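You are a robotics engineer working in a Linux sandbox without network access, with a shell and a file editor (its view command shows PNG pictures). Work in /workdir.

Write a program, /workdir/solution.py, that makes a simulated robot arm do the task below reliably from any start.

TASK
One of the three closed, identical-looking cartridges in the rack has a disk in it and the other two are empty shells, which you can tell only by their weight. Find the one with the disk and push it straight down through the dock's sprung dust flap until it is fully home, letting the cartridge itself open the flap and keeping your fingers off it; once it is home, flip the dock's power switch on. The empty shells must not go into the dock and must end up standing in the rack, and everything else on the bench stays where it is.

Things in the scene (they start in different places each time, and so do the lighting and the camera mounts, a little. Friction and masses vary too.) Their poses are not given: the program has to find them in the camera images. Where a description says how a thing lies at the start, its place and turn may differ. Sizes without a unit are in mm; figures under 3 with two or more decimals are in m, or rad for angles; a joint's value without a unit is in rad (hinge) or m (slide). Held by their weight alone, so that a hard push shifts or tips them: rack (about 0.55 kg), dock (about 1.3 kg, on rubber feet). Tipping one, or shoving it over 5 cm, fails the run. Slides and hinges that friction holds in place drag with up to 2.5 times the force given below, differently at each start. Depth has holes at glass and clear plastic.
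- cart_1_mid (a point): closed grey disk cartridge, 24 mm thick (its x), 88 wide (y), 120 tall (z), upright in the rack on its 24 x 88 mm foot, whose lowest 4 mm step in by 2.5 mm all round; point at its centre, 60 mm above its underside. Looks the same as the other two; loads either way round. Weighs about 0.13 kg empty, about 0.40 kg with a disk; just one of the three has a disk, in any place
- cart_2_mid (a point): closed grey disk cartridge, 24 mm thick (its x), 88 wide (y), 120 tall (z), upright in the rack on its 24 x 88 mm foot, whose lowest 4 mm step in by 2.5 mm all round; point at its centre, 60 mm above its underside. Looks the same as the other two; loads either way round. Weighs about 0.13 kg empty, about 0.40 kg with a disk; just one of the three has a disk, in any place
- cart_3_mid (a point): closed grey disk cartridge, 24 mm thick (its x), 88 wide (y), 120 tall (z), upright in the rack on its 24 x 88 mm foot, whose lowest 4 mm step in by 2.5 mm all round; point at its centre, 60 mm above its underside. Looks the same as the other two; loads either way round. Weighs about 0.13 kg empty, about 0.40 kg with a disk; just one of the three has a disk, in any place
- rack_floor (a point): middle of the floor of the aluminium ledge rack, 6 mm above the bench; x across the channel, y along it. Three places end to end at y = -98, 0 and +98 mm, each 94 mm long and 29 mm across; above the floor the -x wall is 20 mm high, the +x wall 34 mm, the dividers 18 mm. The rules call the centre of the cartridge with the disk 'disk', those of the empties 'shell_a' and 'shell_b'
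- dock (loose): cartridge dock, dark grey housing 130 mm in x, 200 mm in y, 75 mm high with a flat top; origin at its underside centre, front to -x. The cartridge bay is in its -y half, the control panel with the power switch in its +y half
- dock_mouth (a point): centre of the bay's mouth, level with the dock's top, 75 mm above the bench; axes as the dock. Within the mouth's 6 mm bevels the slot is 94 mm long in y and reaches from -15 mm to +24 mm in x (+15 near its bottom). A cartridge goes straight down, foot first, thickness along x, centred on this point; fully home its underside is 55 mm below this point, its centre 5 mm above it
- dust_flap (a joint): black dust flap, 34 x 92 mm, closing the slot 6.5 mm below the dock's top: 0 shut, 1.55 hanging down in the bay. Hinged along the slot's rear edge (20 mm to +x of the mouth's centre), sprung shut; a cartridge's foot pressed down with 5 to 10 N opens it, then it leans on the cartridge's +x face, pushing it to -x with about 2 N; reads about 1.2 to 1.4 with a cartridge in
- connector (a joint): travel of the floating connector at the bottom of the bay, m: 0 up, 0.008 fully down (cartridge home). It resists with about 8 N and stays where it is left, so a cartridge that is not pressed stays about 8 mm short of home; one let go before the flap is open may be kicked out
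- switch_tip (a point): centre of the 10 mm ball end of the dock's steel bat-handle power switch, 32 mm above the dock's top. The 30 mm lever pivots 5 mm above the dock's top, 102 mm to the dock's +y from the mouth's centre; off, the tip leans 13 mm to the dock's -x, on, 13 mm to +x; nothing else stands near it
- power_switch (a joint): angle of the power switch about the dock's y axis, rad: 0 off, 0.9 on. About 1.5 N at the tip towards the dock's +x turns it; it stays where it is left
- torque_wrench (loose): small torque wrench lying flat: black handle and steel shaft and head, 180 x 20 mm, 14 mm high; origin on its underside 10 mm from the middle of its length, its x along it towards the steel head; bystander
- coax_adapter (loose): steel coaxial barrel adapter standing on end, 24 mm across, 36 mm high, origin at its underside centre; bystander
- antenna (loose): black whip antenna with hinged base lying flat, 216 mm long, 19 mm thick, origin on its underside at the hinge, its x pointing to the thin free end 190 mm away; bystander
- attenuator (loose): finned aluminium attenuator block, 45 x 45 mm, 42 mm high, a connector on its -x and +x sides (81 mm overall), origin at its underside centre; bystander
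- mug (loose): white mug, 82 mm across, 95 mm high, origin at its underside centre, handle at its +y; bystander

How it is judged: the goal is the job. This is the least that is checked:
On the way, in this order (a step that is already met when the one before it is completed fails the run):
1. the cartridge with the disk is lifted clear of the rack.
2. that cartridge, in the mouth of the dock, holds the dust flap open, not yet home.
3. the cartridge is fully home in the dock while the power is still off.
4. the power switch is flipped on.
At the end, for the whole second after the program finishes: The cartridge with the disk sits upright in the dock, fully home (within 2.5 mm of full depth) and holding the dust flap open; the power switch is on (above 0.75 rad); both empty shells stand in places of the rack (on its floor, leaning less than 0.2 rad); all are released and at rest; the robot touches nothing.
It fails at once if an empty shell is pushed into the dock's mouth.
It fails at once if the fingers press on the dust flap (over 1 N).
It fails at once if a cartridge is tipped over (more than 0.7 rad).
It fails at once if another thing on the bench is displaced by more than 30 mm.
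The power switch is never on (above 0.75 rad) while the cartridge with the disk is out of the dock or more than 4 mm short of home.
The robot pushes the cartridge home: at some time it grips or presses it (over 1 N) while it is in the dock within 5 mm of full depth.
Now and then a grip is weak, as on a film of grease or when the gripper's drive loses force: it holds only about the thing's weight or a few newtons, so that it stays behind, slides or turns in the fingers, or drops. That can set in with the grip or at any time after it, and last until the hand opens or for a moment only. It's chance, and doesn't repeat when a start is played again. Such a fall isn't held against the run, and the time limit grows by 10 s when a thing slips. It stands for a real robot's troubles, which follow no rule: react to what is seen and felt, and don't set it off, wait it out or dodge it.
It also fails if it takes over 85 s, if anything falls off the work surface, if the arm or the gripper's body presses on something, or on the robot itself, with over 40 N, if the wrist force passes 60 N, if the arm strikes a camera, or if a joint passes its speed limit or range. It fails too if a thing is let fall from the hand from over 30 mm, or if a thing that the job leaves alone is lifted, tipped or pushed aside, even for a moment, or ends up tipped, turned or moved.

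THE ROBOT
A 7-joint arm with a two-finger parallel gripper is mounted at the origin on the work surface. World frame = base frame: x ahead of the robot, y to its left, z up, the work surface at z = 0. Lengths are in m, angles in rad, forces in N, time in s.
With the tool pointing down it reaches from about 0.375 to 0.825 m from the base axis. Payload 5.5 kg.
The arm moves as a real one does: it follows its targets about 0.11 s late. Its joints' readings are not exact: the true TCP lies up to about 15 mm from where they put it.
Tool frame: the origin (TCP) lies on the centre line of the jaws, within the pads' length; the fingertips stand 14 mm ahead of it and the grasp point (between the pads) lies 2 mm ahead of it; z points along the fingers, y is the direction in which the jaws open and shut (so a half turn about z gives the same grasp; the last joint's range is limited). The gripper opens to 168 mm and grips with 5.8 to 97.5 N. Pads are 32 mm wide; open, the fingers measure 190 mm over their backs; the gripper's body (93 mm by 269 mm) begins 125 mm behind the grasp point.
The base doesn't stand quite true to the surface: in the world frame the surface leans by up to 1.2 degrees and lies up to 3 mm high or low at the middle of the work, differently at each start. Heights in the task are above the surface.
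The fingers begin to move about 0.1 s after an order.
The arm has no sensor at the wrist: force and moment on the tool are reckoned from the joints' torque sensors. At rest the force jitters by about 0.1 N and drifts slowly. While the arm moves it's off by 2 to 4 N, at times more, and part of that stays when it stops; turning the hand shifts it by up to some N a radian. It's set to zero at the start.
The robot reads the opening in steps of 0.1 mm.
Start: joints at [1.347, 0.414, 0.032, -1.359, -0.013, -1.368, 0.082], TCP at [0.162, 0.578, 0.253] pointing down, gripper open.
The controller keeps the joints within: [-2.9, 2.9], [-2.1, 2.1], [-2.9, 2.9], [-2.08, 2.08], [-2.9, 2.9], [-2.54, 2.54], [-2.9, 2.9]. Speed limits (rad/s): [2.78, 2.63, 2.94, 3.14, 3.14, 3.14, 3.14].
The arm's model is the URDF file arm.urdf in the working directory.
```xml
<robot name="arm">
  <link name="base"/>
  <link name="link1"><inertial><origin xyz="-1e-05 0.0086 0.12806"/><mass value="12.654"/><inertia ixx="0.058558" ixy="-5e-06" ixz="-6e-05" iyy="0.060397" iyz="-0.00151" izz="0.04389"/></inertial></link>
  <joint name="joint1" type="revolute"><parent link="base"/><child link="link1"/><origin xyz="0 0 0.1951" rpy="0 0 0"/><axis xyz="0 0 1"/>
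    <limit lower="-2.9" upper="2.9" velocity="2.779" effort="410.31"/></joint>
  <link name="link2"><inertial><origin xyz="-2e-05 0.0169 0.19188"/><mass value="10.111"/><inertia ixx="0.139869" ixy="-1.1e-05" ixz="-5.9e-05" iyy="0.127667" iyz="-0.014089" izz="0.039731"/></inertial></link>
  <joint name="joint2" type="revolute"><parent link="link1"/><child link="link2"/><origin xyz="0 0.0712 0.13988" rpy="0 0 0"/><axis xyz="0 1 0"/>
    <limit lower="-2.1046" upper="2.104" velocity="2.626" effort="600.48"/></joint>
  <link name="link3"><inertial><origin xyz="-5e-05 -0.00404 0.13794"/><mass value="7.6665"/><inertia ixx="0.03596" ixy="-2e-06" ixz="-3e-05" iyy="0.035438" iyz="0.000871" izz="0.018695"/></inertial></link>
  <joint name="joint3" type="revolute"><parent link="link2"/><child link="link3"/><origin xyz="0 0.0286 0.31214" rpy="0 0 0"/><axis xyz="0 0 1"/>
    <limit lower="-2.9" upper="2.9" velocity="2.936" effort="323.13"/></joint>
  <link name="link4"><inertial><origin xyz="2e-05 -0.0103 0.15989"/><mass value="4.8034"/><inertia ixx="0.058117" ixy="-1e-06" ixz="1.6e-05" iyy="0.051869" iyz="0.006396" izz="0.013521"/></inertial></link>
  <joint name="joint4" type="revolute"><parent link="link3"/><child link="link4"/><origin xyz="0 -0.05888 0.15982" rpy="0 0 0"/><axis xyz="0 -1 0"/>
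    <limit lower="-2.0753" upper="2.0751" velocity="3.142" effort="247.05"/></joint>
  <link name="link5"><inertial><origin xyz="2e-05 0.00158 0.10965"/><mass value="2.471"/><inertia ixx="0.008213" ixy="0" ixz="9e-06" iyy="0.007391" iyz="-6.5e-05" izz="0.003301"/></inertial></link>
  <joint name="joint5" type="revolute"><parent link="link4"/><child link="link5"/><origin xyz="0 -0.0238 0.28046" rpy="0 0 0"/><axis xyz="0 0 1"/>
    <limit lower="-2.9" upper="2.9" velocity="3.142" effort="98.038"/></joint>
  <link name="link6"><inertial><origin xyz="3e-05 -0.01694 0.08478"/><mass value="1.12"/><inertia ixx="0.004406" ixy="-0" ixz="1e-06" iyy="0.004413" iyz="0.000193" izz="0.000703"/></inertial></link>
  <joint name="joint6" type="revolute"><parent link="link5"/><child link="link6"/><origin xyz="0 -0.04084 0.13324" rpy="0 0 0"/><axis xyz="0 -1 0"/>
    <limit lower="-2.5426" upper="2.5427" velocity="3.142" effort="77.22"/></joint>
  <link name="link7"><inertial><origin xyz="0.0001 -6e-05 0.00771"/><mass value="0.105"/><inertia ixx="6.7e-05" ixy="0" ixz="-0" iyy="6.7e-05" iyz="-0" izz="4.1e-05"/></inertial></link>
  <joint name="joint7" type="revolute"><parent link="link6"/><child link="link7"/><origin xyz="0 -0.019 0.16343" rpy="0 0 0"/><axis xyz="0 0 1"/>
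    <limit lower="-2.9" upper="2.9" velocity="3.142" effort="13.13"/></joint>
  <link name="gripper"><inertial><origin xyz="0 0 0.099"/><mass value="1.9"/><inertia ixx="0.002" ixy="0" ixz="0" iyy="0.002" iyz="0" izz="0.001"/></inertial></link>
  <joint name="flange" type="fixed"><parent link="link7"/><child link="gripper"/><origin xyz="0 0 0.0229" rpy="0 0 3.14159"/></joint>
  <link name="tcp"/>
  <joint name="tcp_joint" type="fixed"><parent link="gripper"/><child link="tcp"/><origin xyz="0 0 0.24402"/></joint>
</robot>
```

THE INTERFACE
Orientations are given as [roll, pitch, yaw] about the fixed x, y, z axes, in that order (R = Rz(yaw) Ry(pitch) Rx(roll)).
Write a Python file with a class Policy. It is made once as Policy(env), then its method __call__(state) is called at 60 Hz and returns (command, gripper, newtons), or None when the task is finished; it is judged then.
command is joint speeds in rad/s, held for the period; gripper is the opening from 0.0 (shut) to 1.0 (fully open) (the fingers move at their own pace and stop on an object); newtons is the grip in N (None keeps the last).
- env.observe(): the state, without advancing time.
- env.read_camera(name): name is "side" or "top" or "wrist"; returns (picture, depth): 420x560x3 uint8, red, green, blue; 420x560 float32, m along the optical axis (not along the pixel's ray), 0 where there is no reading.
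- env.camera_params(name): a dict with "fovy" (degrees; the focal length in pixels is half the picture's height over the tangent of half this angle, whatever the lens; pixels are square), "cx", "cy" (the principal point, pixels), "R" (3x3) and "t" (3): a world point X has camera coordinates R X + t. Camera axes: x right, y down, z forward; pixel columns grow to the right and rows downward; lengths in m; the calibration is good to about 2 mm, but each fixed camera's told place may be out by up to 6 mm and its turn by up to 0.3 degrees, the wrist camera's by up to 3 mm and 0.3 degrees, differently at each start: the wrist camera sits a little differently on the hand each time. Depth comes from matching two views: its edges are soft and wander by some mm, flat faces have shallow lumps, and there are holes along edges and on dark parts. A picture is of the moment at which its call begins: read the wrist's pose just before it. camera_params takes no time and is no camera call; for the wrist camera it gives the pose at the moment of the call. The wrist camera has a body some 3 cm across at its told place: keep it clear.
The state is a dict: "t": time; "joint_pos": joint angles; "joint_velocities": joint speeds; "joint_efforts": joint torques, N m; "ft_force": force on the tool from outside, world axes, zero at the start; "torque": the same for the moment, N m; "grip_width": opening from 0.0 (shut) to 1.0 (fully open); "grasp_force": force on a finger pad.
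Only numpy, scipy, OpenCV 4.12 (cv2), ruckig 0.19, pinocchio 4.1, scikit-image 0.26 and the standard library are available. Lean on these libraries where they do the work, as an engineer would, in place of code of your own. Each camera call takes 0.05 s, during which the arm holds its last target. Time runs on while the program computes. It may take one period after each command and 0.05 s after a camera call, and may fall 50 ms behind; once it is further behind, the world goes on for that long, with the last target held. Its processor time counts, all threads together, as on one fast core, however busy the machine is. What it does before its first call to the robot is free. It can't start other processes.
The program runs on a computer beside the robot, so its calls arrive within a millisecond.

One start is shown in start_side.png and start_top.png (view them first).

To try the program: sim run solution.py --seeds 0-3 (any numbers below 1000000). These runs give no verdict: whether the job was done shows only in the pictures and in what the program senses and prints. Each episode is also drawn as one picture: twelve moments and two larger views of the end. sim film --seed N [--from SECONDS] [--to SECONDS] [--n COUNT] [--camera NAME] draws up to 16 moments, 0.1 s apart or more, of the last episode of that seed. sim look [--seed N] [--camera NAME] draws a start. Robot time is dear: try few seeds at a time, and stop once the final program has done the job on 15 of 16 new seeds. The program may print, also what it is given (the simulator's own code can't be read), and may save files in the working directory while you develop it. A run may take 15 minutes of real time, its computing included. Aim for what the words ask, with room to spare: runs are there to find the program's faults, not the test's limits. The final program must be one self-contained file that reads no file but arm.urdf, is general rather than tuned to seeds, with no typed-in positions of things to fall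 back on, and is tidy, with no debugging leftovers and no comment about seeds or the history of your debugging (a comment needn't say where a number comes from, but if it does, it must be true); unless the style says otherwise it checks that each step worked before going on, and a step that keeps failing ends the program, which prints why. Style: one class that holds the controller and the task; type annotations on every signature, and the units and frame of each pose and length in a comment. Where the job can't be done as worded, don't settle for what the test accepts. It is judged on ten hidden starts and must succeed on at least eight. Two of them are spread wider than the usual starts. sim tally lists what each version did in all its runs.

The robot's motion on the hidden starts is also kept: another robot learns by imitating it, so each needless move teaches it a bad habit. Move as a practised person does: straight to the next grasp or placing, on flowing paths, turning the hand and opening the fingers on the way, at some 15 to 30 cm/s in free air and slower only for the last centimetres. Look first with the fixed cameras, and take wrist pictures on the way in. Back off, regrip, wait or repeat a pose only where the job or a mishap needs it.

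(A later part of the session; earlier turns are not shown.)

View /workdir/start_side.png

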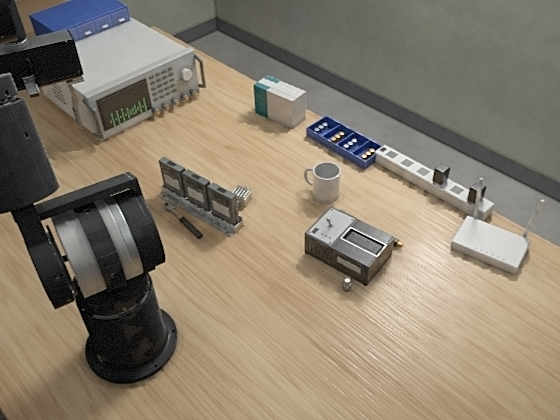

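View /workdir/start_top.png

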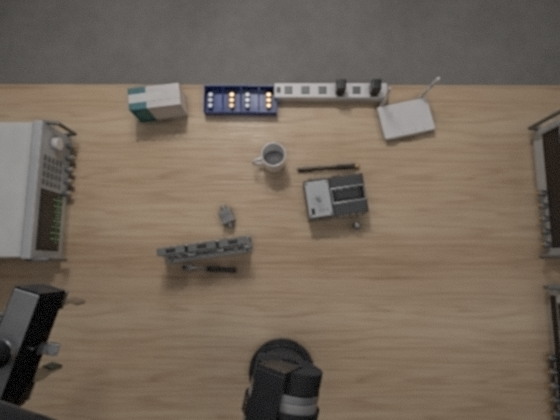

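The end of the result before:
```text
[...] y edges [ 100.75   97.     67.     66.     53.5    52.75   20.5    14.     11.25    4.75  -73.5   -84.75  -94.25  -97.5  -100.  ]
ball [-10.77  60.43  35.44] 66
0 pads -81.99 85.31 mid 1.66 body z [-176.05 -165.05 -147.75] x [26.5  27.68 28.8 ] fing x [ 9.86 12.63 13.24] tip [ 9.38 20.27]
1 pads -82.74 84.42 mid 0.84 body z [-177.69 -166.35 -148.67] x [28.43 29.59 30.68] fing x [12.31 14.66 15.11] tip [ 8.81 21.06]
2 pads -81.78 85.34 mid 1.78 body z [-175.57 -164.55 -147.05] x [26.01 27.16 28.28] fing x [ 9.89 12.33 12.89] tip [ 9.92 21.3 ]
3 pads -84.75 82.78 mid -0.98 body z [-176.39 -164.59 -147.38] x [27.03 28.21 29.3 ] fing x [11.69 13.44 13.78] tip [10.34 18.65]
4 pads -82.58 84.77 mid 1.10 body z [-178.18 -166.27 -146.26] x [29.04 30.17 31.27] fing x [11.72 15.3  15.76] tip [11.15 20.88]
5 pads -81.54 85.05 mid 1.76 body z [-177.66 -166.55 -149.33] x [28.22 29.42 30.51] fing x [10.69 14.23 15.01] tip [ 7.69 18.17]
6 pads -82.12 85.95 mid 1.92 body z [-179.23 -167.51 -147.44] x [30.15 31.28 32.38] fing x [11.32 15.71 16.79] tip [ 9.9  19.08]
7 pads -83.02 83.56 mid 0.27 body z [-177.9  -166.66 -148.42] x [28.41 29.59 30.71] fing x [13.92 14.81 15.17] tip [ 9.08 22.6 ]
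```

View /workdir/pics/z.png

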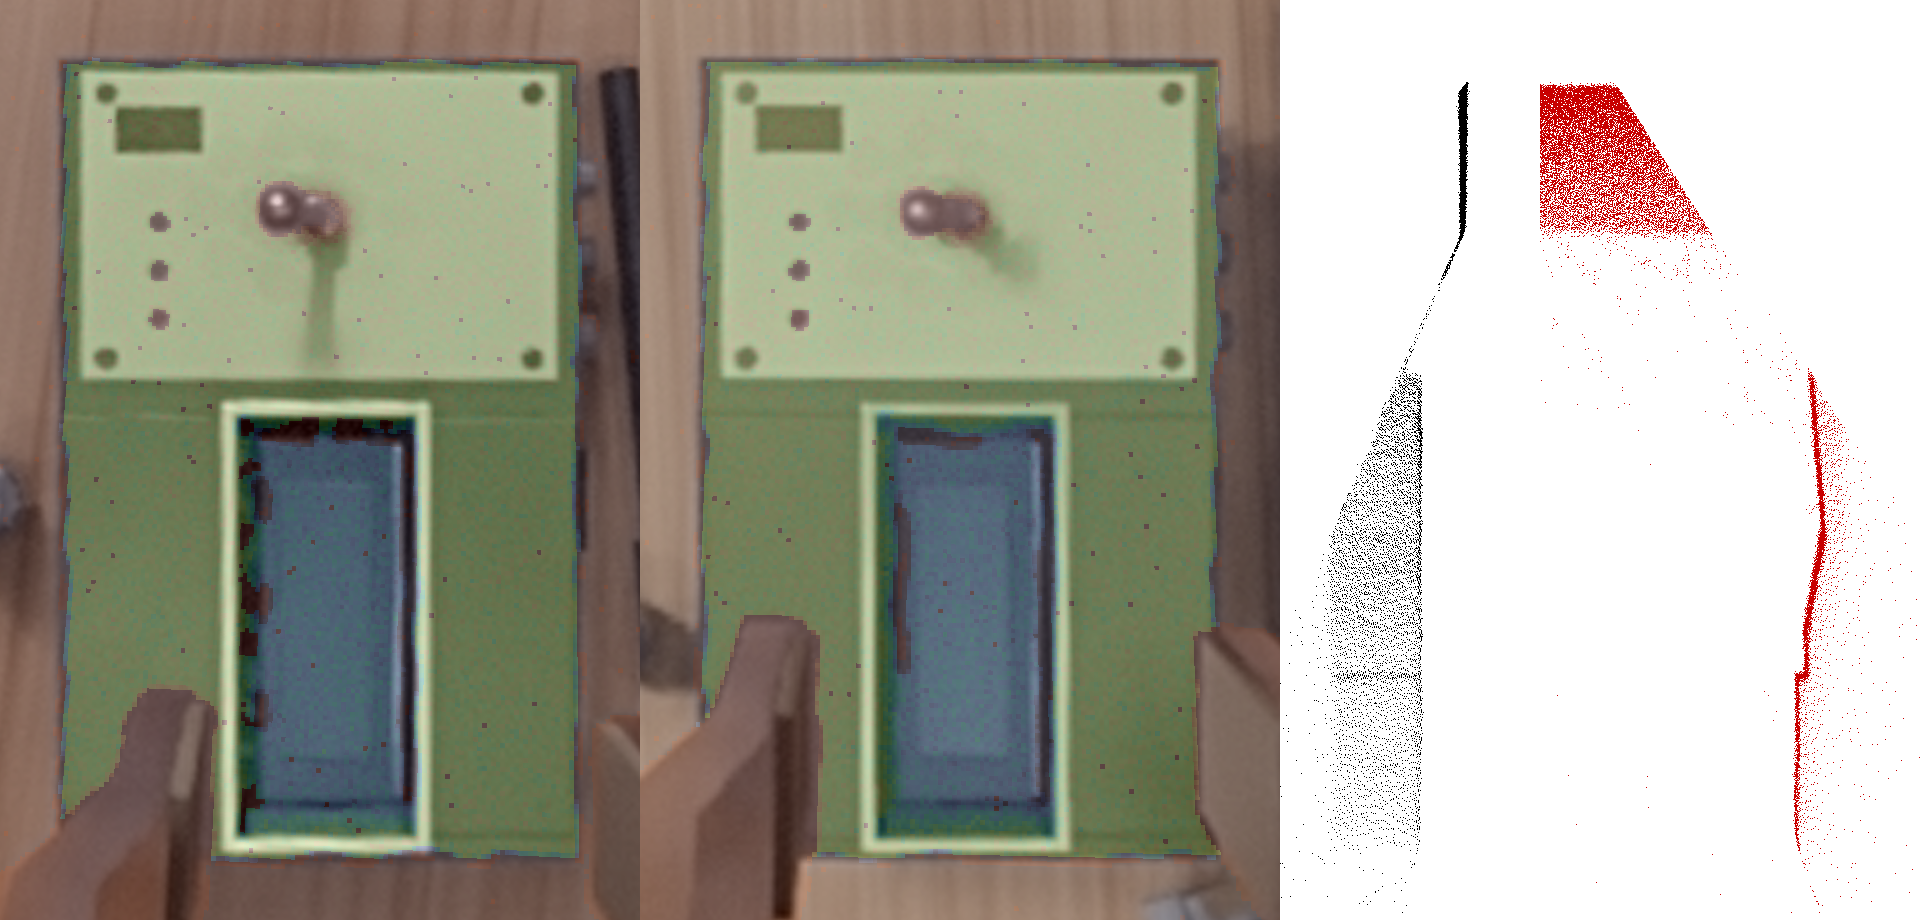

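```bash
cd /workdir; cat > solution.py <<'E'
"""Find the heavy cartridge in the rack, push it home in the dock and switch the dock on.

Units are m, rad, s and N throughout. Frames (all with z up when things stand upright):
  world      the robot's base frame, as the joint readings give it
  hand       origin at the TCP, x along the jaws' travel, y towards the wrist camera, z up the fingers
  cartridge  origin at the centre of its top face, x across its thickness, y along its width
  dock       origin at the centre of its top face, x to its rear, y towards its control panel
A pin.SE3 is a pose in the world frame unless its comment says otherwise. Wrist pictures and joint
readings share one error, so each thing is measured again with the wrist camera from close by.
"""
from collections import deque
from typing import Any, Callable, Generator, Optional

import cv2
import numpy as np
import pinocchio as pin
import ruckig

Array = np.ndarray
View = dict[str, Any]  # one depth picture with its camera; see Policy._view
Step = Generator[None, None, Any]  # a piece of the task; it yields once per control period

DT = 1 / 60  # s, control period
ARM_LAG = 0.11  # s
JOINT_RANGE = np.array([2.9, 2.1, 2.9, 2.08, 2.9, 2.54, 2.9])  # rad, either way
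JOINT_SPEED = 2.2  # rad/s, below every joint's limit
HAND_MASS = 1.9  # kg
HAND_IN_TOOL = pin.SE3(np.array([[0.0, 1, 0], [1, 0, 0], [0, 0, -1]]), np.zeros(3))  # tool frame
FULL_OPENING = 0.168  # m
FINGERTIP = 0.014  # m below the hand's origin

CARTRIDGE = np.array([0.024, 0.088, 0.120])  # m, size along its axes
RACK_TOP = 0.126  # m above the bench, top of a racked cartridge
RACK_PITCH = 0.098  # m between places
DOCK = np.array([0.130, 0.200, 0.075])  # m, size along its axes
MOUTH_Y = -0.042  # m, dock frame; measured in wrist pictures
HOME_Z = 0.065  # m, dock frame, top of a cartridge that is home
SWITCH_Y = MOUTH_Y + 0.102  # m, dock frame
SWITCH_THROW = 0.013  # m, dock frame, x of the ball's centre when on
BALL_RADIUS = 0.005  # m

GRASP_DEPTH = 0.038  # m from a cartridge's top down to the TCP
OPENING = 0.056  # m between the pads when they pass a cartridge
GRIP = 45.0  # N
HEFT = 0.017  # m, lift for weighing: the foot stays between the rack's walls
CARRY_Z = 0.145  # m above the bench, foot of a carried cartridge
DISK_WEIGHT = 2.55  # N, midway between an empty cartridge and a full one
TRAVEL, NEAR, GENTLE, CREEP = 0.28, 0.16, 0.05, 0.02  # m/s
TRIES = 4


class Policy:
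    """The controller (overlapping straight strokes, tracked by inverse kinematics) and the task."""

    def __init__(self, env: Any) -> None:
        self.env = env
        self.model = pin.buildModelFromUrdf("arm.urdf")
        self.data = self.model.createData()
        self.tcp = self.model.getFrameId("tcp")
        self.state = env.observe()
        self.joints = np.array(self.state["joint_pos"])  # rad, the arm's joint target
        self.hand = self._hand_at(self.joints)  # measured
        self.goal = self._coordinates(self.hand, 0.0)  # where the strokes under way will end
        self.strokes: list[tuple[Array, Array, deque]] = []  # shift, bow (m), share left per period
        self.opening = FULL_OPENING  # m
        self.velocity = np.zeros(3)  # m/s, world, measured at the TCP
        self.loads: list[Array] = []  # per period: force on the tool (N, world) and its weight in a mean
        self.camera_shift = 0.0  # m along the hand's x, the wrist camera's mounting error
        self.bench = np.zeros(3)  # world, z = a x + b y + c; as last seen
        self.script = self._task()

    def __call__(self, state: dict[str, Any]) -> Optional[tuple[Array, float, float]]:
        self._sense(state)
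        try:
            next(self.script)
        except StopIteration:
            return None
        except RuntimeError as why:
            print(f"Stopped: {why}")
            return None
        return self._track(), self.opening / FULL_OPENING, GRIP

    # ---- The task ----

    def _task(self) -> Step:
        """Weigh the cartridges in turn, load the heavy one, switch on."""
        row, dock = self._survey()
        self._calibrate_camera()
        row = self._facing(row)
        places = [row * self._shift(y=k * RACK_PITCH) for k in (1, 0, -1)]
        places = yield from self._fly_to_rack(places)
        for index in range(3):
            if index:
                place = places[index - 1] * self._shift(y=-RACK_PITCH)
                places[index] = yield from self._slide_to(place)
            weight = yield from self._weigh(places[index], index == 2)
            print(f"Cartridge {index + 1} weighs {weight:.2f} N")
            if weight > DISK_WEIGHT:
                break
        else:
            raise RuntimeError("no cartridge is heavy enough to hold a disk")
        dock = yield from self._carry(dock)
        dock = yield from self._insert(dock)
        yield from self._switch_on(dock)
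        print("Done: the cartridge is home and the power is on")

    def _fly_to_rack(self, places: list[pin.SE3]) -> Step:
        """Swing over to the first cartridge and come down around it; returns the corrected places."""
        self.opening = OPENING
        self._stroke(places[0] * self._shift(z=0.075), TRAVEL)
        yield from self._until_within(0.04)
        place = self._find_racked(self._look(), places[0], 0.028)
        self._stroke(place * self._shift(z=0.075), NEAR)
        self._stroke(place * self._shift(z=-GRASP_DEPTH), NEAR)
        yield from self._until_within(0.075)
        place = self._find_racked(self._look(), place, 0.008)
        self._stroke(place * self._shift(z=-GRASP_DEPTH), GENTLE)
        return [place * self._shift(y=-k * RACK_PITCH) for k in range(3)]

    def _slide_to(self, place: pin.SE3) -> Step:
        """Run the open fingers along the row to the next cartridge; returns its pose."""
        self._stroke(place * self._shift(z=-GRASP_DEPTH), NEAR)
        yield from self._until_within(0.015)
        place = self._find_racked(self._look(), place, 0.014)
        self._stroke(place * self._shift(z=-GRASP_DEPTH), GENTLE)
        return place

    def _grasp(self) -> Step:
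        """Close on the cartridge as the hand arrives."""
        yield from self._until_within(0.002)
        self.opening = 0.0
        for _ in range(round(1.5 / DT)):
            yield
            if self.state["grasp_force"] > 0.7 * GRIP:
                break
        if abs(self._gap() - CARTRIDGE[0]) > 0.004:
            raise RuntimeError("the fingers did not close on the cartridge")

    def _release(self, opening: float = OPENING) -> Step:
        """Open the fingers to the given gap (m); returns once they are off the cartridge."""
        self.opening = opening
        for _ in range(round(1.5 / DT)):
            yield
            if self._gap() > min(opening - 0.002, CARTRIDGE[0] + 0.012):
                return
        raise RuntimeError("the fingers do not open")

    def _weigh(self, place: pin.SE3, last: bool) -> Step:
        """Lift a cartridge and return its weight (N). A shell is put back, the full one stays aloft."""
        grasp = place * self._shift(z=-GRASP_DEPTH)
        self.tare = self._mean_force(len(self.loads) - round(1.3 / DT))
        for _ in range(TRIES):
            yield from self._grasp()
            self._stroke(grasp * self._shift(z=HEFT), GENTLE)
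            yield from self._until(lambda: (grasp.inverse() * self.hand).translation[2] > 0.002)
            start = len(self.loads)
            yield from self._until(lambda: (grasp.inverse() * self.hand).translation[2] > HEFT - 0.003)
            weight = (self.tare - self._mean_force(start))[2]
            held = self._find_held(self._look())
            print(f"  heft {weight:.2f}", held.translation * 1000, pin.rpy.matrixToRpy(held.rotation)[0])
            sag = GRASP_DEPTH - held.translation[2]
            if sag < 0.004:
                break
            print("The cartridge slipped: gripping it again")
            yield from self._release(CARTRIDGE[0] + 0.012)
            self._stroke(grasp, GENTLE)
        else:
            raise RuntimeError("the cartridge keeps slipping out of the grip")
        self.held = held
        if weight > 0.8 * DISK_WEIGHT or last:
            self._stroke(grasp * self._shift(z=CARRY_Z), 0.22)
            yield from self._until_within(0.04)
            weight = (self.tare - self._mean_force(start))[2]
            if weight > DISK_WEIGHT:
                return weight
            self._stroke(grasp * self._shift(z=HEFT), NEAR)
            yield from self._until_within(0.01)
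        self._stroke(grasp, GENTLE)
        yield from self._press(np.array([0, 0, 1.0]), 6.0)
        yield from self._release()
        return weight

    def _carry(self, dock: pin.SE3) -> Step:
        """Take the cartridge over to the dock's mouth; returns the dock's pose."""
        self._stroke(self._over_mouth(dock, CARRY_Z - DOCK[2]), TRAVEL)
        yield from self._until_within(0.03)
        view = self._look()
        dock = self._find_dock(view, dock, 0.028)
        self.held = self._find_held(view)
        self._stroke(self._over_mouth(dock, CARRY_Z - DOCK[2]), NEAR)
        self._stroke(self._over_mouth(dock, 0.012), 0.10)
        yield from self._until_within(0.015)
        view = self._look()
        dock = self._find_dock(view, dock, 0.008)
        self.held = self._find_held(view)
        self._stroke(self._over_mouth(dock, 0.012), GENTLE)
        return dock

    def _insert(self, dock: pin.SE3) -> Step:
        """Push the cartridge through the flap and home; returns the dock's pose."""
        home = HOME_Z - CARTRIDGE[2]
        up = dock.rotation[:, 2]
        for _ in range(TRIES):
            self._stroke(self._over_mouth(dock, home + 0.006), GENTLE)
            stopped = yield from self._press(up, 30.0, 0.002)
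            if not stopped:
                self._stroke(self._over_mouth(dock, home - 0.003), 0.012)
                yield from self._press(up, 26.0)
            view = self._look()
            dock = self._find_dock(view, dock, 0.008)
            self.held = self._find_held(view)
            short = (dock.inverse() * view["hand"] * self.held).translation[2] - HOME_Z
            print(f"  short {short * 1000:.1f}", self.held.translation * 1000)
            if short < 0.0013:
                yield from self._release()
                return dock
            cartridge = view["hand"] * self.held
            yield from self._release(CARTRIDGE[0] + 0.008)
            self._stroke(cartridge * self._shift(z=-GRASP_DEPTH), NEAR)
            yield from self._grasp()
            self.held = self._find_held(self._look())
        raise RuntimeError("the cartridge will not go home")

    def _switch_on(self, dock: pin.SE3) -> Step:
        """Slide the open hand over to the switch and push it with the inside of one pad."""
        def pad_at(x: float, rise: float = 0.0) -> pin.SE3:
            """Hand pose with the pushing pad at x (m, dock frame), its tip just below the ball."""
            return self._facing(dock * self._shift(x + OPENING / 2, SWITCH_Y, 0.028 + FINGERTIP + rise))

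        self._stroke(pad_at(-OPENING / 2), NEAR)
        yield from self._until_within(0.006)
        for attempt in range(TRIES):
            self._stroke(pad_at(SWITCH_THROW - BALL_RADIUS + 0.001 * attempt), 0.04)
            yield from self._press(-dock.rotation[:, 0], 8.0)
            view = self._look()
            dock = self._find_dock(view, dock, 0.008)
            ball = self._find_ball(view, dock)
            print(f"  ball {ball * 1000:.1f}")
            if ball > SWITCH_THROW - 0.0025:
                self._stroke(pad_at(-0.003), GENTLE)
                yield from self._until_within(0.008)
                self._stroke(pad_at(-0.003, 0.05), NEAR)
                yield from self._settle()
                return
        raise RuntimeError("the power switch will not turn on")

    def _over_mouth(self, dock: pin.SE3, foot: float) -> pin.SE3:
        """Hand pose that holds the cartridge's foot this far (m) above the mouth's centre."""
        return self._facing(dock * self._shift(0.0, MOUTH_Y, foot + CARTRIDGE[2])) * self.held.inverse()

    # ---- Seeing ----

    def _view(self, name: str, shift: Array) -> View:
        """Take a picture. 'points' is in the world frame (m), moved by shift, NaN where unread."""
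        camera = self.env.camera_params(name)
        colour, depth = self.env.read_camera(name)
        rows, columns = depth.shape
        focal = rows / 2 / np.tan(np.radians(camera["fovy"]) / 2)
        matrix = np.array([[focal, 0, camera["cx"]], [0, focal, camera["cy"]], [0, 0, 1]])
        pose = pin.SE3(np.array(camera["R"]), np.array(camera["t"])).inverse()
        pose.translation = pose.translation + shift
        u, v = np.meshgrid(np.arange(columns, dtype=np.float32), np.arange(rows, dtype=np.float32))
        depth = np.where(depth > 0, depth, np.float32("nan"))
        back = np.c_[pose.rotation @ np.linalg.inv(matrix), pose.translation]
        points = cv2.transform(cv2.merge([u * depth, v * depth, depth]), back)
        return {"points": points, "colour": colour, "matrix": matrix, "pose": pose}

    def _look(self) -> View:
        """Take a wrist picture; adds the hand's pose and the points in the hand frame."""
        hand = self._hand_at(np.array(self.env.observe()["joint_pos"]))
        view = self._view("wrist", -self.camera_shift * hand.rotation[:, 0])
        view.update(hand=hand, near=self._into(hand, view["points"]), gap=self._gap())
        return view

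    def _calibrate_camera(self) -> None:
        """Find the wrist camera's sideways error from where it sees the open pads."""
        x, y, z = self._look()["near"].reshape(-1, 3).T
        pads = x[(abs(abs(x) - self._gap() / 2) < 0.007) & (abs(y) < 0.008) & (abs(z - 0.008) < 0.014)]
        if min((pads < 0).sum(), (pads > 0).sum()) < 20:
            raise RuntimeError("the wrist camera does not see the finger pads")
        self.camera_shift = float(np.median(pads[pads < 0]) + np.median(pads[pads > 0])) / 2

    def _survey(self) -> tuple[pin.SE3, pin.SE3]:
        """From the top camera: the pose of the rack's middle cartridge and of the dock."""
        view = self._view("top", np.zeros(3))
        self._find_bench(view)
        row = self._find_block(view, np.array([CARTRIDGE[0], 2 * RACK_PITCH + CARTRIDGE[1], RACK_TOP]))
        dock = self._find_block(view, DOCK)
        if row is None or dock is None:
            raise RuntimeError("the top camera does not show the cartridges and the dock")
        x, y, z = np.moveaxis(self._into(dock, view["points"]), -1, 0)
        top = (abs(x) < 0.055) & (abs(y) < 0.09) & (abs(z) < 0.015)
        if np.median(view["colour"][top & (y > 0.02)]) < np.median(view["colour"][top & (y < -0.02)]):
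            dock = dock * self._turn(np.pi)  # the control panel is the lighter half
        return row, dock

    def _find_bench(self, view: View) -> None:
        """Fit the bench's plane to the picture."""
        points = view["points"][::5, ::5].reshape(-1, 3).astype(float)
        points = points[(abs(self._height(points)) < 0.04) & (np.hypot(*points[:, :2].T) < 1.0)]
        if len(points) < 300:
            raise RuntimeError("the camera does not see the bench")
        self.bench = self._trimmed_fit(np.c_[points[:, :2], np.ones(len(points))], points[:, 2],
                                       (0.015, 0.008, 0.004, 0.003))

    def _find_block(self, view: View, size: Array) -> Optional[pin.SE3]:
        """Pose of the top face of the block on the bench that best matches size (m), if one does."""
        points = view["points"]
        level = (abs(self._height(points) - size[2]) < 0.016) & (np.hypot(points[..., 0], points[..., 1]) < 1.0)
        solid = cv2.morphologyEx(level.astype(np.uint8), cv2.MORPH_CLOSE, np.ones((5, 5), np.uint8))
        width = round(0.4 * size[0] * view["matrix"][0, 0] / view["pose"].translation[2])
        solid = cv2.morphologyEx(solid, cv2.MORPH_OPEN, np.ones((width, width), np.uint8))
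        count, labels, stats, _ = cv2.connectedComponentsWithStats(solid)
        best, least = None, 0.05
        for label in range(1, count):
            if stats[label, cv2.CC_STAT_AREA] < 100:
                continue
            centre, sides, degrees = cv2.minAreaRect(points[(labels == label) & level][:, :2].copy())
            misfit = abs(np.sort(sides) - size[:2]).sum()
            if misfit < least:
                yaw = np.radians(degrees + 90 * (sides[0] > sides[1]))
                best, least = self._standing(centre, yaw, size[2]), misfit
        return best

    def _find_racked(self, view: View, guess: pin.SE3, slack: float) -> pin.SE3:
        """Pose of the racked cartridge within slack (m) of the guess."""
        self._find_bench(view)
        level = self._standing(guess.translation, self._yaw(guess), RACK_TOP)
        found = self._fit_outline(view, level, CARTRIDGE, slack)
        if found is None:
            raise RuntimeError("the cartridge is not where it was seen")
        return found

    def _find_dock(self, view: View, guess: pin.SE3, slack: float) -> pin.SE3:
        """Pose of the dock, which is within slack (m) of the guess."""
        self._find_bench(view)
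        level = self._standing(guess.translation, self._yaw(guess), DOCK[2])
        found = self._fit_outline(view, level, DOCK, slack)
        if found is None:
            raise RuntimeError("the dock is not where it was seen")
        return found

    def _fit_outline(self, view: View, face: pin.SE3, size: Array, slack: float) -> Optional[pin.SE3]:
        """Slide and turn a rectangular face in its plane until its sides lie on the seen drop-offs."""
        cell = 0.0007  # m
        for gate in (slack, 0.004):
            nx, ny = np.ceil((size[:2] / 2 + gate + 0.006) / cell)
            grid = np.stack(np.mgrid[-nx:nx + 1, -ny:ny + 1], -1) * cell  # face frame
            height = self._relief(view, face, grid)
            top = cv2.medianBlur((abs(height) < 0.003).astype(np.uint8), 5) > 0
            clear = cv2.dilate((height > 0.005).astype(np.uint8), np.ones((9, 9), np.uint8)) == 0
            rows, offsets, seen = [np.diag([0, 0, 0, 3.0])], [np.zeros(4)], np.zeros(2)
            for axis, sign in ((0, 1), (0, -1), (1, 1), (1, -1)):
                edge = grid[top & clear & ~np.roll(top, -sign, axis) & np.roll(height < -0.003, -6 * sign, axis)]
                offset = sign * edge[:, axis] + cell / 2 - size[axis] / 2
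                keep = (abs(offset) < gate) & (abs(edge[:, 1 - axis]) < size[1 - axis] / 2 + gate - 0.006)
                if keep.sum() < 10:
                    continue
                keep &= abs(offset - np.median(offset[keep])) < 0.005
                normal = np.tile(sign * np.eye(2)[axis], (keep.sum(), 1))
                lever = edge[keep, 0] * normal[:, 1] - edge[keep, 1] * normal[:, 0]
                rows.append(np.c_[normal, lever, np.ones(keep.sum())])  # last: the outline's swelling
                offsets.append(offset[keep])
                seen[axis] += keep.sum()
            if seen[0] < 40 or seen[1] < 10:
                return None
            x, y, yaw, _ = self._trimmed_fit(np.vstack(rows), np.concatenate(offsets), (0.003, 0.002))
            face = face * self._shift(x, y) * self._turn(yaw)
        return face

    def _relief(self, view: View, face: pin.SE3, grid: Array) -> Array:
        """Height (m) above the face of what is seen at each grid point (face frame); inf if hidden."""
        placed = (view["pose"].inverse() * face).homogeneous[:3, [0, 1, 3]]
        pixels = cv2.perspectiveTransform(grid, view["matrix"] @ placed).astype(np.float32)
        seen = cv2.remap(view["points"], pixels, None, cv2.INTER_NEAREST, borderValue=(0, 0, 9.0))
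        x, y, z = np.moveaxis(self._into(view["hand"], seen), -1, 0)
        finger = (z > -FINGERTIP - 0.004) & (abs(y) < 0.022) & (abs(x) > view["gap"] / 2 - 0.002)
        return np.where(finger, np.inf, self._into(face, seen)[..., 2])

    def _find_held(self, view: View) -> Optional[pin.SE3]:
        """Pose of the cartridge between the fingers, in the hand frame; None if there is none."""
        near = view["near"]
        y, z = near[(abs(near[..., 0]) < 0.008) & (abs(near[..., 2] - 0.045) < 0.06)
                    & (abs(near[..., 1] - 0.015) < 0.055)][:, 1:].astype(float).T
        middle = abs(y - 0.005) < 0.02
        if middle.sum() < 60:
            return None
        line = self._trimmed_fit(np.c_[y, np.ones(len(y))][middle], z[middle], (0.005, 0.002))
        on_top = abs(z - line[0] * y - line[1]) < 0.002
        along = (y * np.cos(np.arctan(line[0])) + (z - line[1]) * np.sin(np.arctan(line[0])))[on_top]
        inner = on_top.nonzero()[0][along < np.percentile(along, 99) - 0.004]
        slope, level = self._trimmed_fit(np.c_[y, np.ones(len(y))][inner], z[inner], (0.0015,))
        face = pin.SE3(pin.rpy.rpyToMatrix(np.arctan(slope), 0, 0), np.array([0, 0, level]))
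        grid = np.stack(np.mgrid[-0.008:0.0081:0.001, 0:0.08:0.0004], -1)  # face frame
        top = abs(self._relief(view, view["hand"] * face, grid)) < 0.003
        end = np.median(np.where(top, grid[..., 1], 0).max(axis=1))
        return face * self._shift(y=end + 0.0005 - CARTRIDGE[1] / 2)

    def _find_ball(self, view: View, dock: pin.SE3) -> float:
        """The x (m, dock frame) of the switch's ball; NaN if it is not seen."""
        x, y, z = self._into(dock, view["points"]).reshape(-1, 3).T
        ball = (abs(x) < 0.022) & (abs(y - SWITCH_Y) < 0.008) & (abs(z - 0.037) < 0.006)
        ball &= abs(view["near"][..., 0].ravel()) < view["gap"] / 2 - 0.001
        return float(np.mean(np.percentile(x[ball], [5, 95]))) if ball.sum() > 15 else np.nan

    @staticmethod
    def _trimmed_fit(rows: Array, values: Array, tolerances: tuple[float, ...]) -> Array:
        """Least squares, refitted to the values within each tolerance in turn."""
        fit = np.linalg.lstsq(rows, values, rcond=None)[0]
        for tolerance in tolerances:
            error = abs(rows @ fit - values)
            keep = error <= max(tolerance, np.median(error))
            fit = np.linalg.lstsq(rows[keep], values[keep], rcond=None)[0]
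        return fit

    # ---- Feeling ----

    def _sense(self, state: dict[str, Any]) -> None:
        """Update the hand's pose and log the outside force, less the hand's own inertia."""
        joints, speeds = np.array(state["joint_pos"]), np.array(state["joint_velocities"])
        self.hand = self._hand_at(joints)
        velocity = self._jacobian(joints)[:3] @ speeds
        acceleration = (velocity - self.velocity) / max(state["t"] - self.state["t"], DT)
        # The force's error changes with travel, not time, so a reading counts by the way moved.
        novelty = np.tanh(np.linalg.norm(speeds) * DT / 0.02)
        self.loads.append(np.r_[state["ft_force"] + HAND_MASS * acceleration, novelty])
        self.state, self.velocity = state, velocity

    def _mean_force(self, start: int) -> Array:
        """Mean outside force (N, world) from the given period until now."""
        loads = np.array(self.loads[max(start, 0):])
        return np.average(loads[:, :3], axis=0, weights=loads[:, 3] + 1e-6)

    def _gap(self) -> float:
        """Distance between the pads (m)."""
        return self.state["grip_width"] * FULL_OPENING

    def _press(self, against: Array, limit: float, within: float = 0.0) -> Step:
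        """Finish the strokes unless the force along `against` (world) passes limit (N); True if it did."""
        lag = 0 if within else round(1.5 * ARM_LAG / DT)
        while lag >= 0:
            if (self._mean_force(len(self.loads) - 2) - self.tare) @ against > limit:
                self._halt()
                return True
            lag -= self._distance_left() <= within
            yield
        return False

    # ---- Moving ----

    def _stroke(self, pose: pin.SE3, speed: float) -> None:
        """Add a smooth move from the present goal to the hand pose, at up to speed (m/s)."""
        goal = self._coordinates(pose, self._hand_yaw(pose))
        shift = goal - self.goal
        middle = (goal[:2] + self.goal[:2]) / 2
        inner = min(np.hypot(*goal[:2]), np.hypot(*self.goal[:2]), 0.5)  # m from the base's axis
        bow = np.r_[middle * max(inner / np.hypot(*middle) - 1, 0), np.zeros(4)]
        if np.linalg.norm(shift[:2]) < 0.15:
            bow *= 0
        length = max(np.hypot(np.linalg.norm(shift[:3]), 2.3 * np.linalg.norm(bow)),
                     0.2 * np.linalg.norm(shift[3:]), 1e-6)
        request, trajectory = ruckig.InputParameter(1), ruckig.Trajectory(1)
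        request.target_position = [length]
        request.max_velocity, request.max_acceleration, request.max_jerk = [speed], [0.7], [4.0]
        ruckig.Ruckig(1).calculate(request, trajectory)
        times = np.arange(DT, trajectory.duration, DT)
        left = deque([1.0] + [1 - trajectory.at_time(t)[0][0] / length for t in times])
        self.strokes.append((shift, bow, left))
        self.goal = goal

    def _reference(self) -> Array:
        """The hand's coordinates as the strokes have them now."""
        return self.goal + sum(4 * left[0] * (1 - left[0]) * bow - left[0] * shift
                               for shift, bow, left in self.strokes)

    def _distance_left(self) -> float:
        """Distance (m) from the reference to the goal."""
        return float(np.linalg.norm((self.goal - self._reference())[:3]))

    def _halt(self) -> None:
        """Drop the strokes and take the reference back to where the lagging hand is."""
        self.goal, self.strokes = self._reference(), []
        self._stroke(pin.SE3(self._pose(self.goal).rotation, self.hand.translation), NEAR)

    def _until(self, done: Callable[[], bool]) -> Step:
        """Carry on until done, for no longer than a second after the strokes end."""
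        patience = round(1 / DT)
        while not done():
            patience -= not self.strokes
            if patience < 0:
                raise RuntimeError("the arm does not reach its goal")
            yield

    def _until_within(self, distance: float) -> Step:
        """Carry on until the reference is within distance (m) of the goal."""
        yield from self._until(lambda: self._distance_left() <= distance)

    def _settle(self) -> Step:
        """Carry on until the hand has come to rest."""
        yield from self._until(lambda: not self.strokes and np.linalg.norm(self.velocity) < 0.01)

    def _track(self) -> Array:
        """Advance the strokes by one period and return the joint speeds (rad/s) that follow them."""
        for _, _, left in self.strokes:
            left.popleft()
        self.strokes = [stroke for stroke in self.strokes if stroke[2]]
        target = self._pose(self._reference())
        joints = self.joints.copy()
        for _ in range(2):
            hand, jacobian = self._hand_at(joints), self._jacobian(joints)
            error = np.r_[target.translation - hand.translation, pin.log3(target.rotation @ hand.rotation.T)]
            upright = np.zeros(7)  # keeps the elbow up, and only while the hand moves
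            upright[2] = -2 * joints[2] * np.linalg.norm(error[:3])
            joints += upright + jacobian.T @ np.linalg.solve(
                jacobian @ jacobian.T + 1e-5 * np.eye(6), error - jacobian @ upright)
        speeds = (np.clip(joints, 0.01 - JOINT_RANGE, JOINT_RANGE - 0.01) - self.joints) / DT
        speeds /= max(1.0, abs(speeds).max() / JOINT_SPEED)
        self.joints = self.joints + speeds * DT
        return speeds

    # ---- Geometry ----

    def _hand_at(self, joints: Array) -> pin.SE3:
        """The hand's pose at these joint angles (rad)."""
        pin.framesForwardKinematics(self.model, self.data, joints)
        return self.data.oMf[self.tcp] * HAND_IN_TOOL

    def _jacobian(self, joints: Array) -> Array:
        """The TCP's Jacobian in world axes."""
        return pin.computeFrameJacobian(self.model, self.data, joints, self.tcp, pin.LOCAL_WORLD_ALIGNED)

    def _hand_yaw(self, pose: pin.SE3) -> float:
        """The pose's yaw (rad), unwrapped so that the last joint stays within a half turn of zero."""
        neutral = np.arctan2(pose.translation[1], pose.translation[0]) - np.pi / 2
        return neutral + (self._yaw(pose) - neutral + np.pi) % (2 * np.pi) - np.pi

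    def _facing(self, pose: pin.SE3) -> pin.SE3:
        """The pose or its half turn, whichever the hand can take up with less turning."""
        neutral = np.arctan2(pose.translation[1], pose.translation[0]) - np.pi / 2
        options = [p for p in (pose, pose * self._turn(np.pi)) if abs(self._hand_yaw(p) - neutral) < 2.72]
        return min(options, key=lambda p: abs(self._hand_yaw(p) - self.goal[5]))

    def _standing(self, xy: Array, yaw: float, height: float) -> pin.SE3:
        """The pose parallel to the bench over xy (m, world), height (m) above it."""
        normal = np.r_[-self.bench[:2], 1.0]
        lean = pin.Quaternion.FromTwoVectors(np.array([0, 0, 1.0]), normal).matrix()
        origin = np.r_[xy[0], xy[1], self.bench @ [xy[0], xy[1], 1] + height]
        return pin.SE3(lean, origin) * self._turn(yaw)

    def _height(self, points: Array) -> Array:
        """Height (m) of world points above the bench."""
        return points[..., 2] - self.bench[0] * points[..., 0] - self.bench[1] * points[..., 1] - self.bench[2]

    @staticmethod
    def _coordinates(pose: pin.SE3, near_yaw: float) -> Array:
        """[x, y, z, roll, pitch, yaw] of a pose, with the yaw unwrapped towards near_yaw (rad)."""
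        roll, pitch, yaw = pin.rpy.matrixToRpy(pose.rotation)
        return np.r_[pose.translation, roll, pitch, yaw + 2 * np.pi * round((near_yaw - yaw) / (2 * np.pi))]

    @staticmethod
    def _pose(coordinates: Array) -> pin.SE3:
        """The pose with these [x, y, z, roll, pitch, yaw]."""
        return pin.SE3(pin.rpy.rpyToMatrix(coordinates[3:]), coordinates[:3])

    @staticmethod
    def _into(frame: pin.SE3, points: Array) -> Array:
        """A picture of world points (m), expressed in the frame."""
        return cv2.transform(points, frame.inverse().homogeneous[:3])

    @staticmethod
    def _shift(x: float = 0.0, y: float = 0.0, z: float = 0.0) -> pin.SE3:
        """A translation (m) along a pose's own axes."""
        return pin.SE3(np.eye(3), np.array([x, y, z], float))

    @staticmethod
    def _turn(yaw: float) -> pin.SE3:
        """A turn (rad) about a pose's own z."""
        return pin.SE3(pin.rpy.rpyToMatrix(0, 0, yaw), np.zeros(3))

    @staticmethod
    def _yaw(pose: pin.SE3) -> float:
        """Heading (rad, world) of the pose's x axis."""
        return float(np.arctan2(pose.rotation[1, 0], pose.rotation[0, 0]))
E
cat > dev/logged.py <<'E'
import sys, os, pickle, time, numpy as np, traceback
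sys.path.insert(0,'/workdir')
import solution
np.set_printoptions(precision=2,suppress=True,linewidth=160)
class Env:
    def __init__(s,e): s.e=e; s.pics=[]
    def observe(s): return s.e.observe()
    def camera_params(s,n): return s.e.camera_params(n)
    def read_camera(s,n):
        st=s.e.observe(); p=s.e.camera_params(n); im,dp=s.e.read_camera(n); s.pics.append((n,im,dp,p,st)); return im,dp
class Policy(solution.Policy):
    def __init__(s,env):
        super().__init__(Env(env)); s.log=[]; s.ev=[]
    def _fit_outline(s,view,face,size,slack):
        r=super()._fit_outline(view,face,size,slack)
        if r is not None:
            d=face.inverse()*r; s.ev.append((s.state['t'],'fit',size[0],d.translation[:2]*1e3,np.degrees(s._yaw(d))))
        return r
    def _find_held(s,view):
        r=super()._find_held(view)
        s.ev.append((s.state['t'],'held',None if r is None else np.r_[r.translation*1e3,np.degrees(np.arcsin(r.rotation[2,1]))]))
        return r
    def where(s):
        g=s.script;n=[]
        while g is not None and hasattr(g,'gi_code'): n.append(g.gi_code.co_name); g=g.gi_yieldfrom
        return '/'.join(n[1:])
    def __call__(s,st):
        t0=time.process_time()
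        try: r=super().__call__(st)
        except Exception: print(traceback.format_exc()); r=None
        s.log.append(dict(st,ref=s._reference(),hand=s._coordinates(s.hand,0),load=s.loads[-1],cmd=None if r is None else r[0],opening=s.opening,where=s.where(),cpu=time.process_time()-t0,vel=s.velocity))
        if r is None:
            k=len([f for f in os.listdir('/workdir/data') if f.startswith('r_')])
            pickle.dump((s.log,s.env.pics,s.ev,s.camera_shift),open(f'/workdir/data/r_{k}.pkl','wb')); print('log',k,'t %.1f'%st['t'])
        return r
E
cat > dev/offline.py <<'E'
import sys,pickle,time,numpy as np
sys.path.insert(0,'/workdir'); import solution as S
np.set_printoptions(precision=2,suppress=True,linewidth=160)
class Env:
    def __init__(s,st): s.st=st; s.c={}
    def observe(s): return s.st
    def camera_params(s,n): return s.c[n][2]
    def read_camera(s,n): return s.c[n][:2]
def show(p): return np.r_[p.translation*1e3,np.degrees(S.Policy._yaw(p))]
if __name__=='__main__':
  for k in range(8):
    d=pickle.load(open(f'data/s0_{k}.pkl','rb')); e=Env(d['state']); e.c=d; P=S.Policy(e)
    t=time.process_time(); row,dock=P._survey(); P._calibrate_camera(); print(k,show(P._facing(row)),show(dock),P.camera_shift,time.process_time()-t)
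    if k in(0,3):
        log,pics,o=pickle.load(open(f'data/p1_{k//3}.pkl','rb'))
        for tag,im,dp,p,st in pics:
            e.st=st;P.state=st;e.c['wrist']=(im,dp,p);t=time.process_time()
            if tag=='start': P.camera_shift=0;P._calibrate_camera();continue
            if k==3: row=P._standing(o['rack'][1:3],o['rack'][3],.126);dock=P._standing(o['dock'][1:3],o['dock'][3],.075)
            v=P._look()
            r=P._find_racked(v,P._facing(row)*P._shift(y=.098),.028) if 'rack' in tag else P._find_dock(v,dock,.028)
            print('  ',tag,show(r),time.process_time()-t)
E
python3 dev/offline.py
```

```text
0 [515.35 746.26 140.82 -82.59] [ 535.06 -252.17   77.49    5.76] 0.0018293000757694244 0.049522197000000046
Traceback (most recent call last):
  File "/workdir/dev/offline.py", line 21, in <module>
    r=P._find_racked(v,P._facing(row)*P._shift(y=.098),.028) if 'rack' in tag else P._find_dock(v,dock,.028)
      ~~~~~~~~~~~~~~^^^^^^^^^^^^^^^^^^^^^^^^^^^^^^^^^^^^^^^^
  File "/workdir/solution.py", line 331, in _find_racked
    raise RuntimeError("the cartridge is not where it was seen")
RuntimeError: the cartridge is not where it was seen
```

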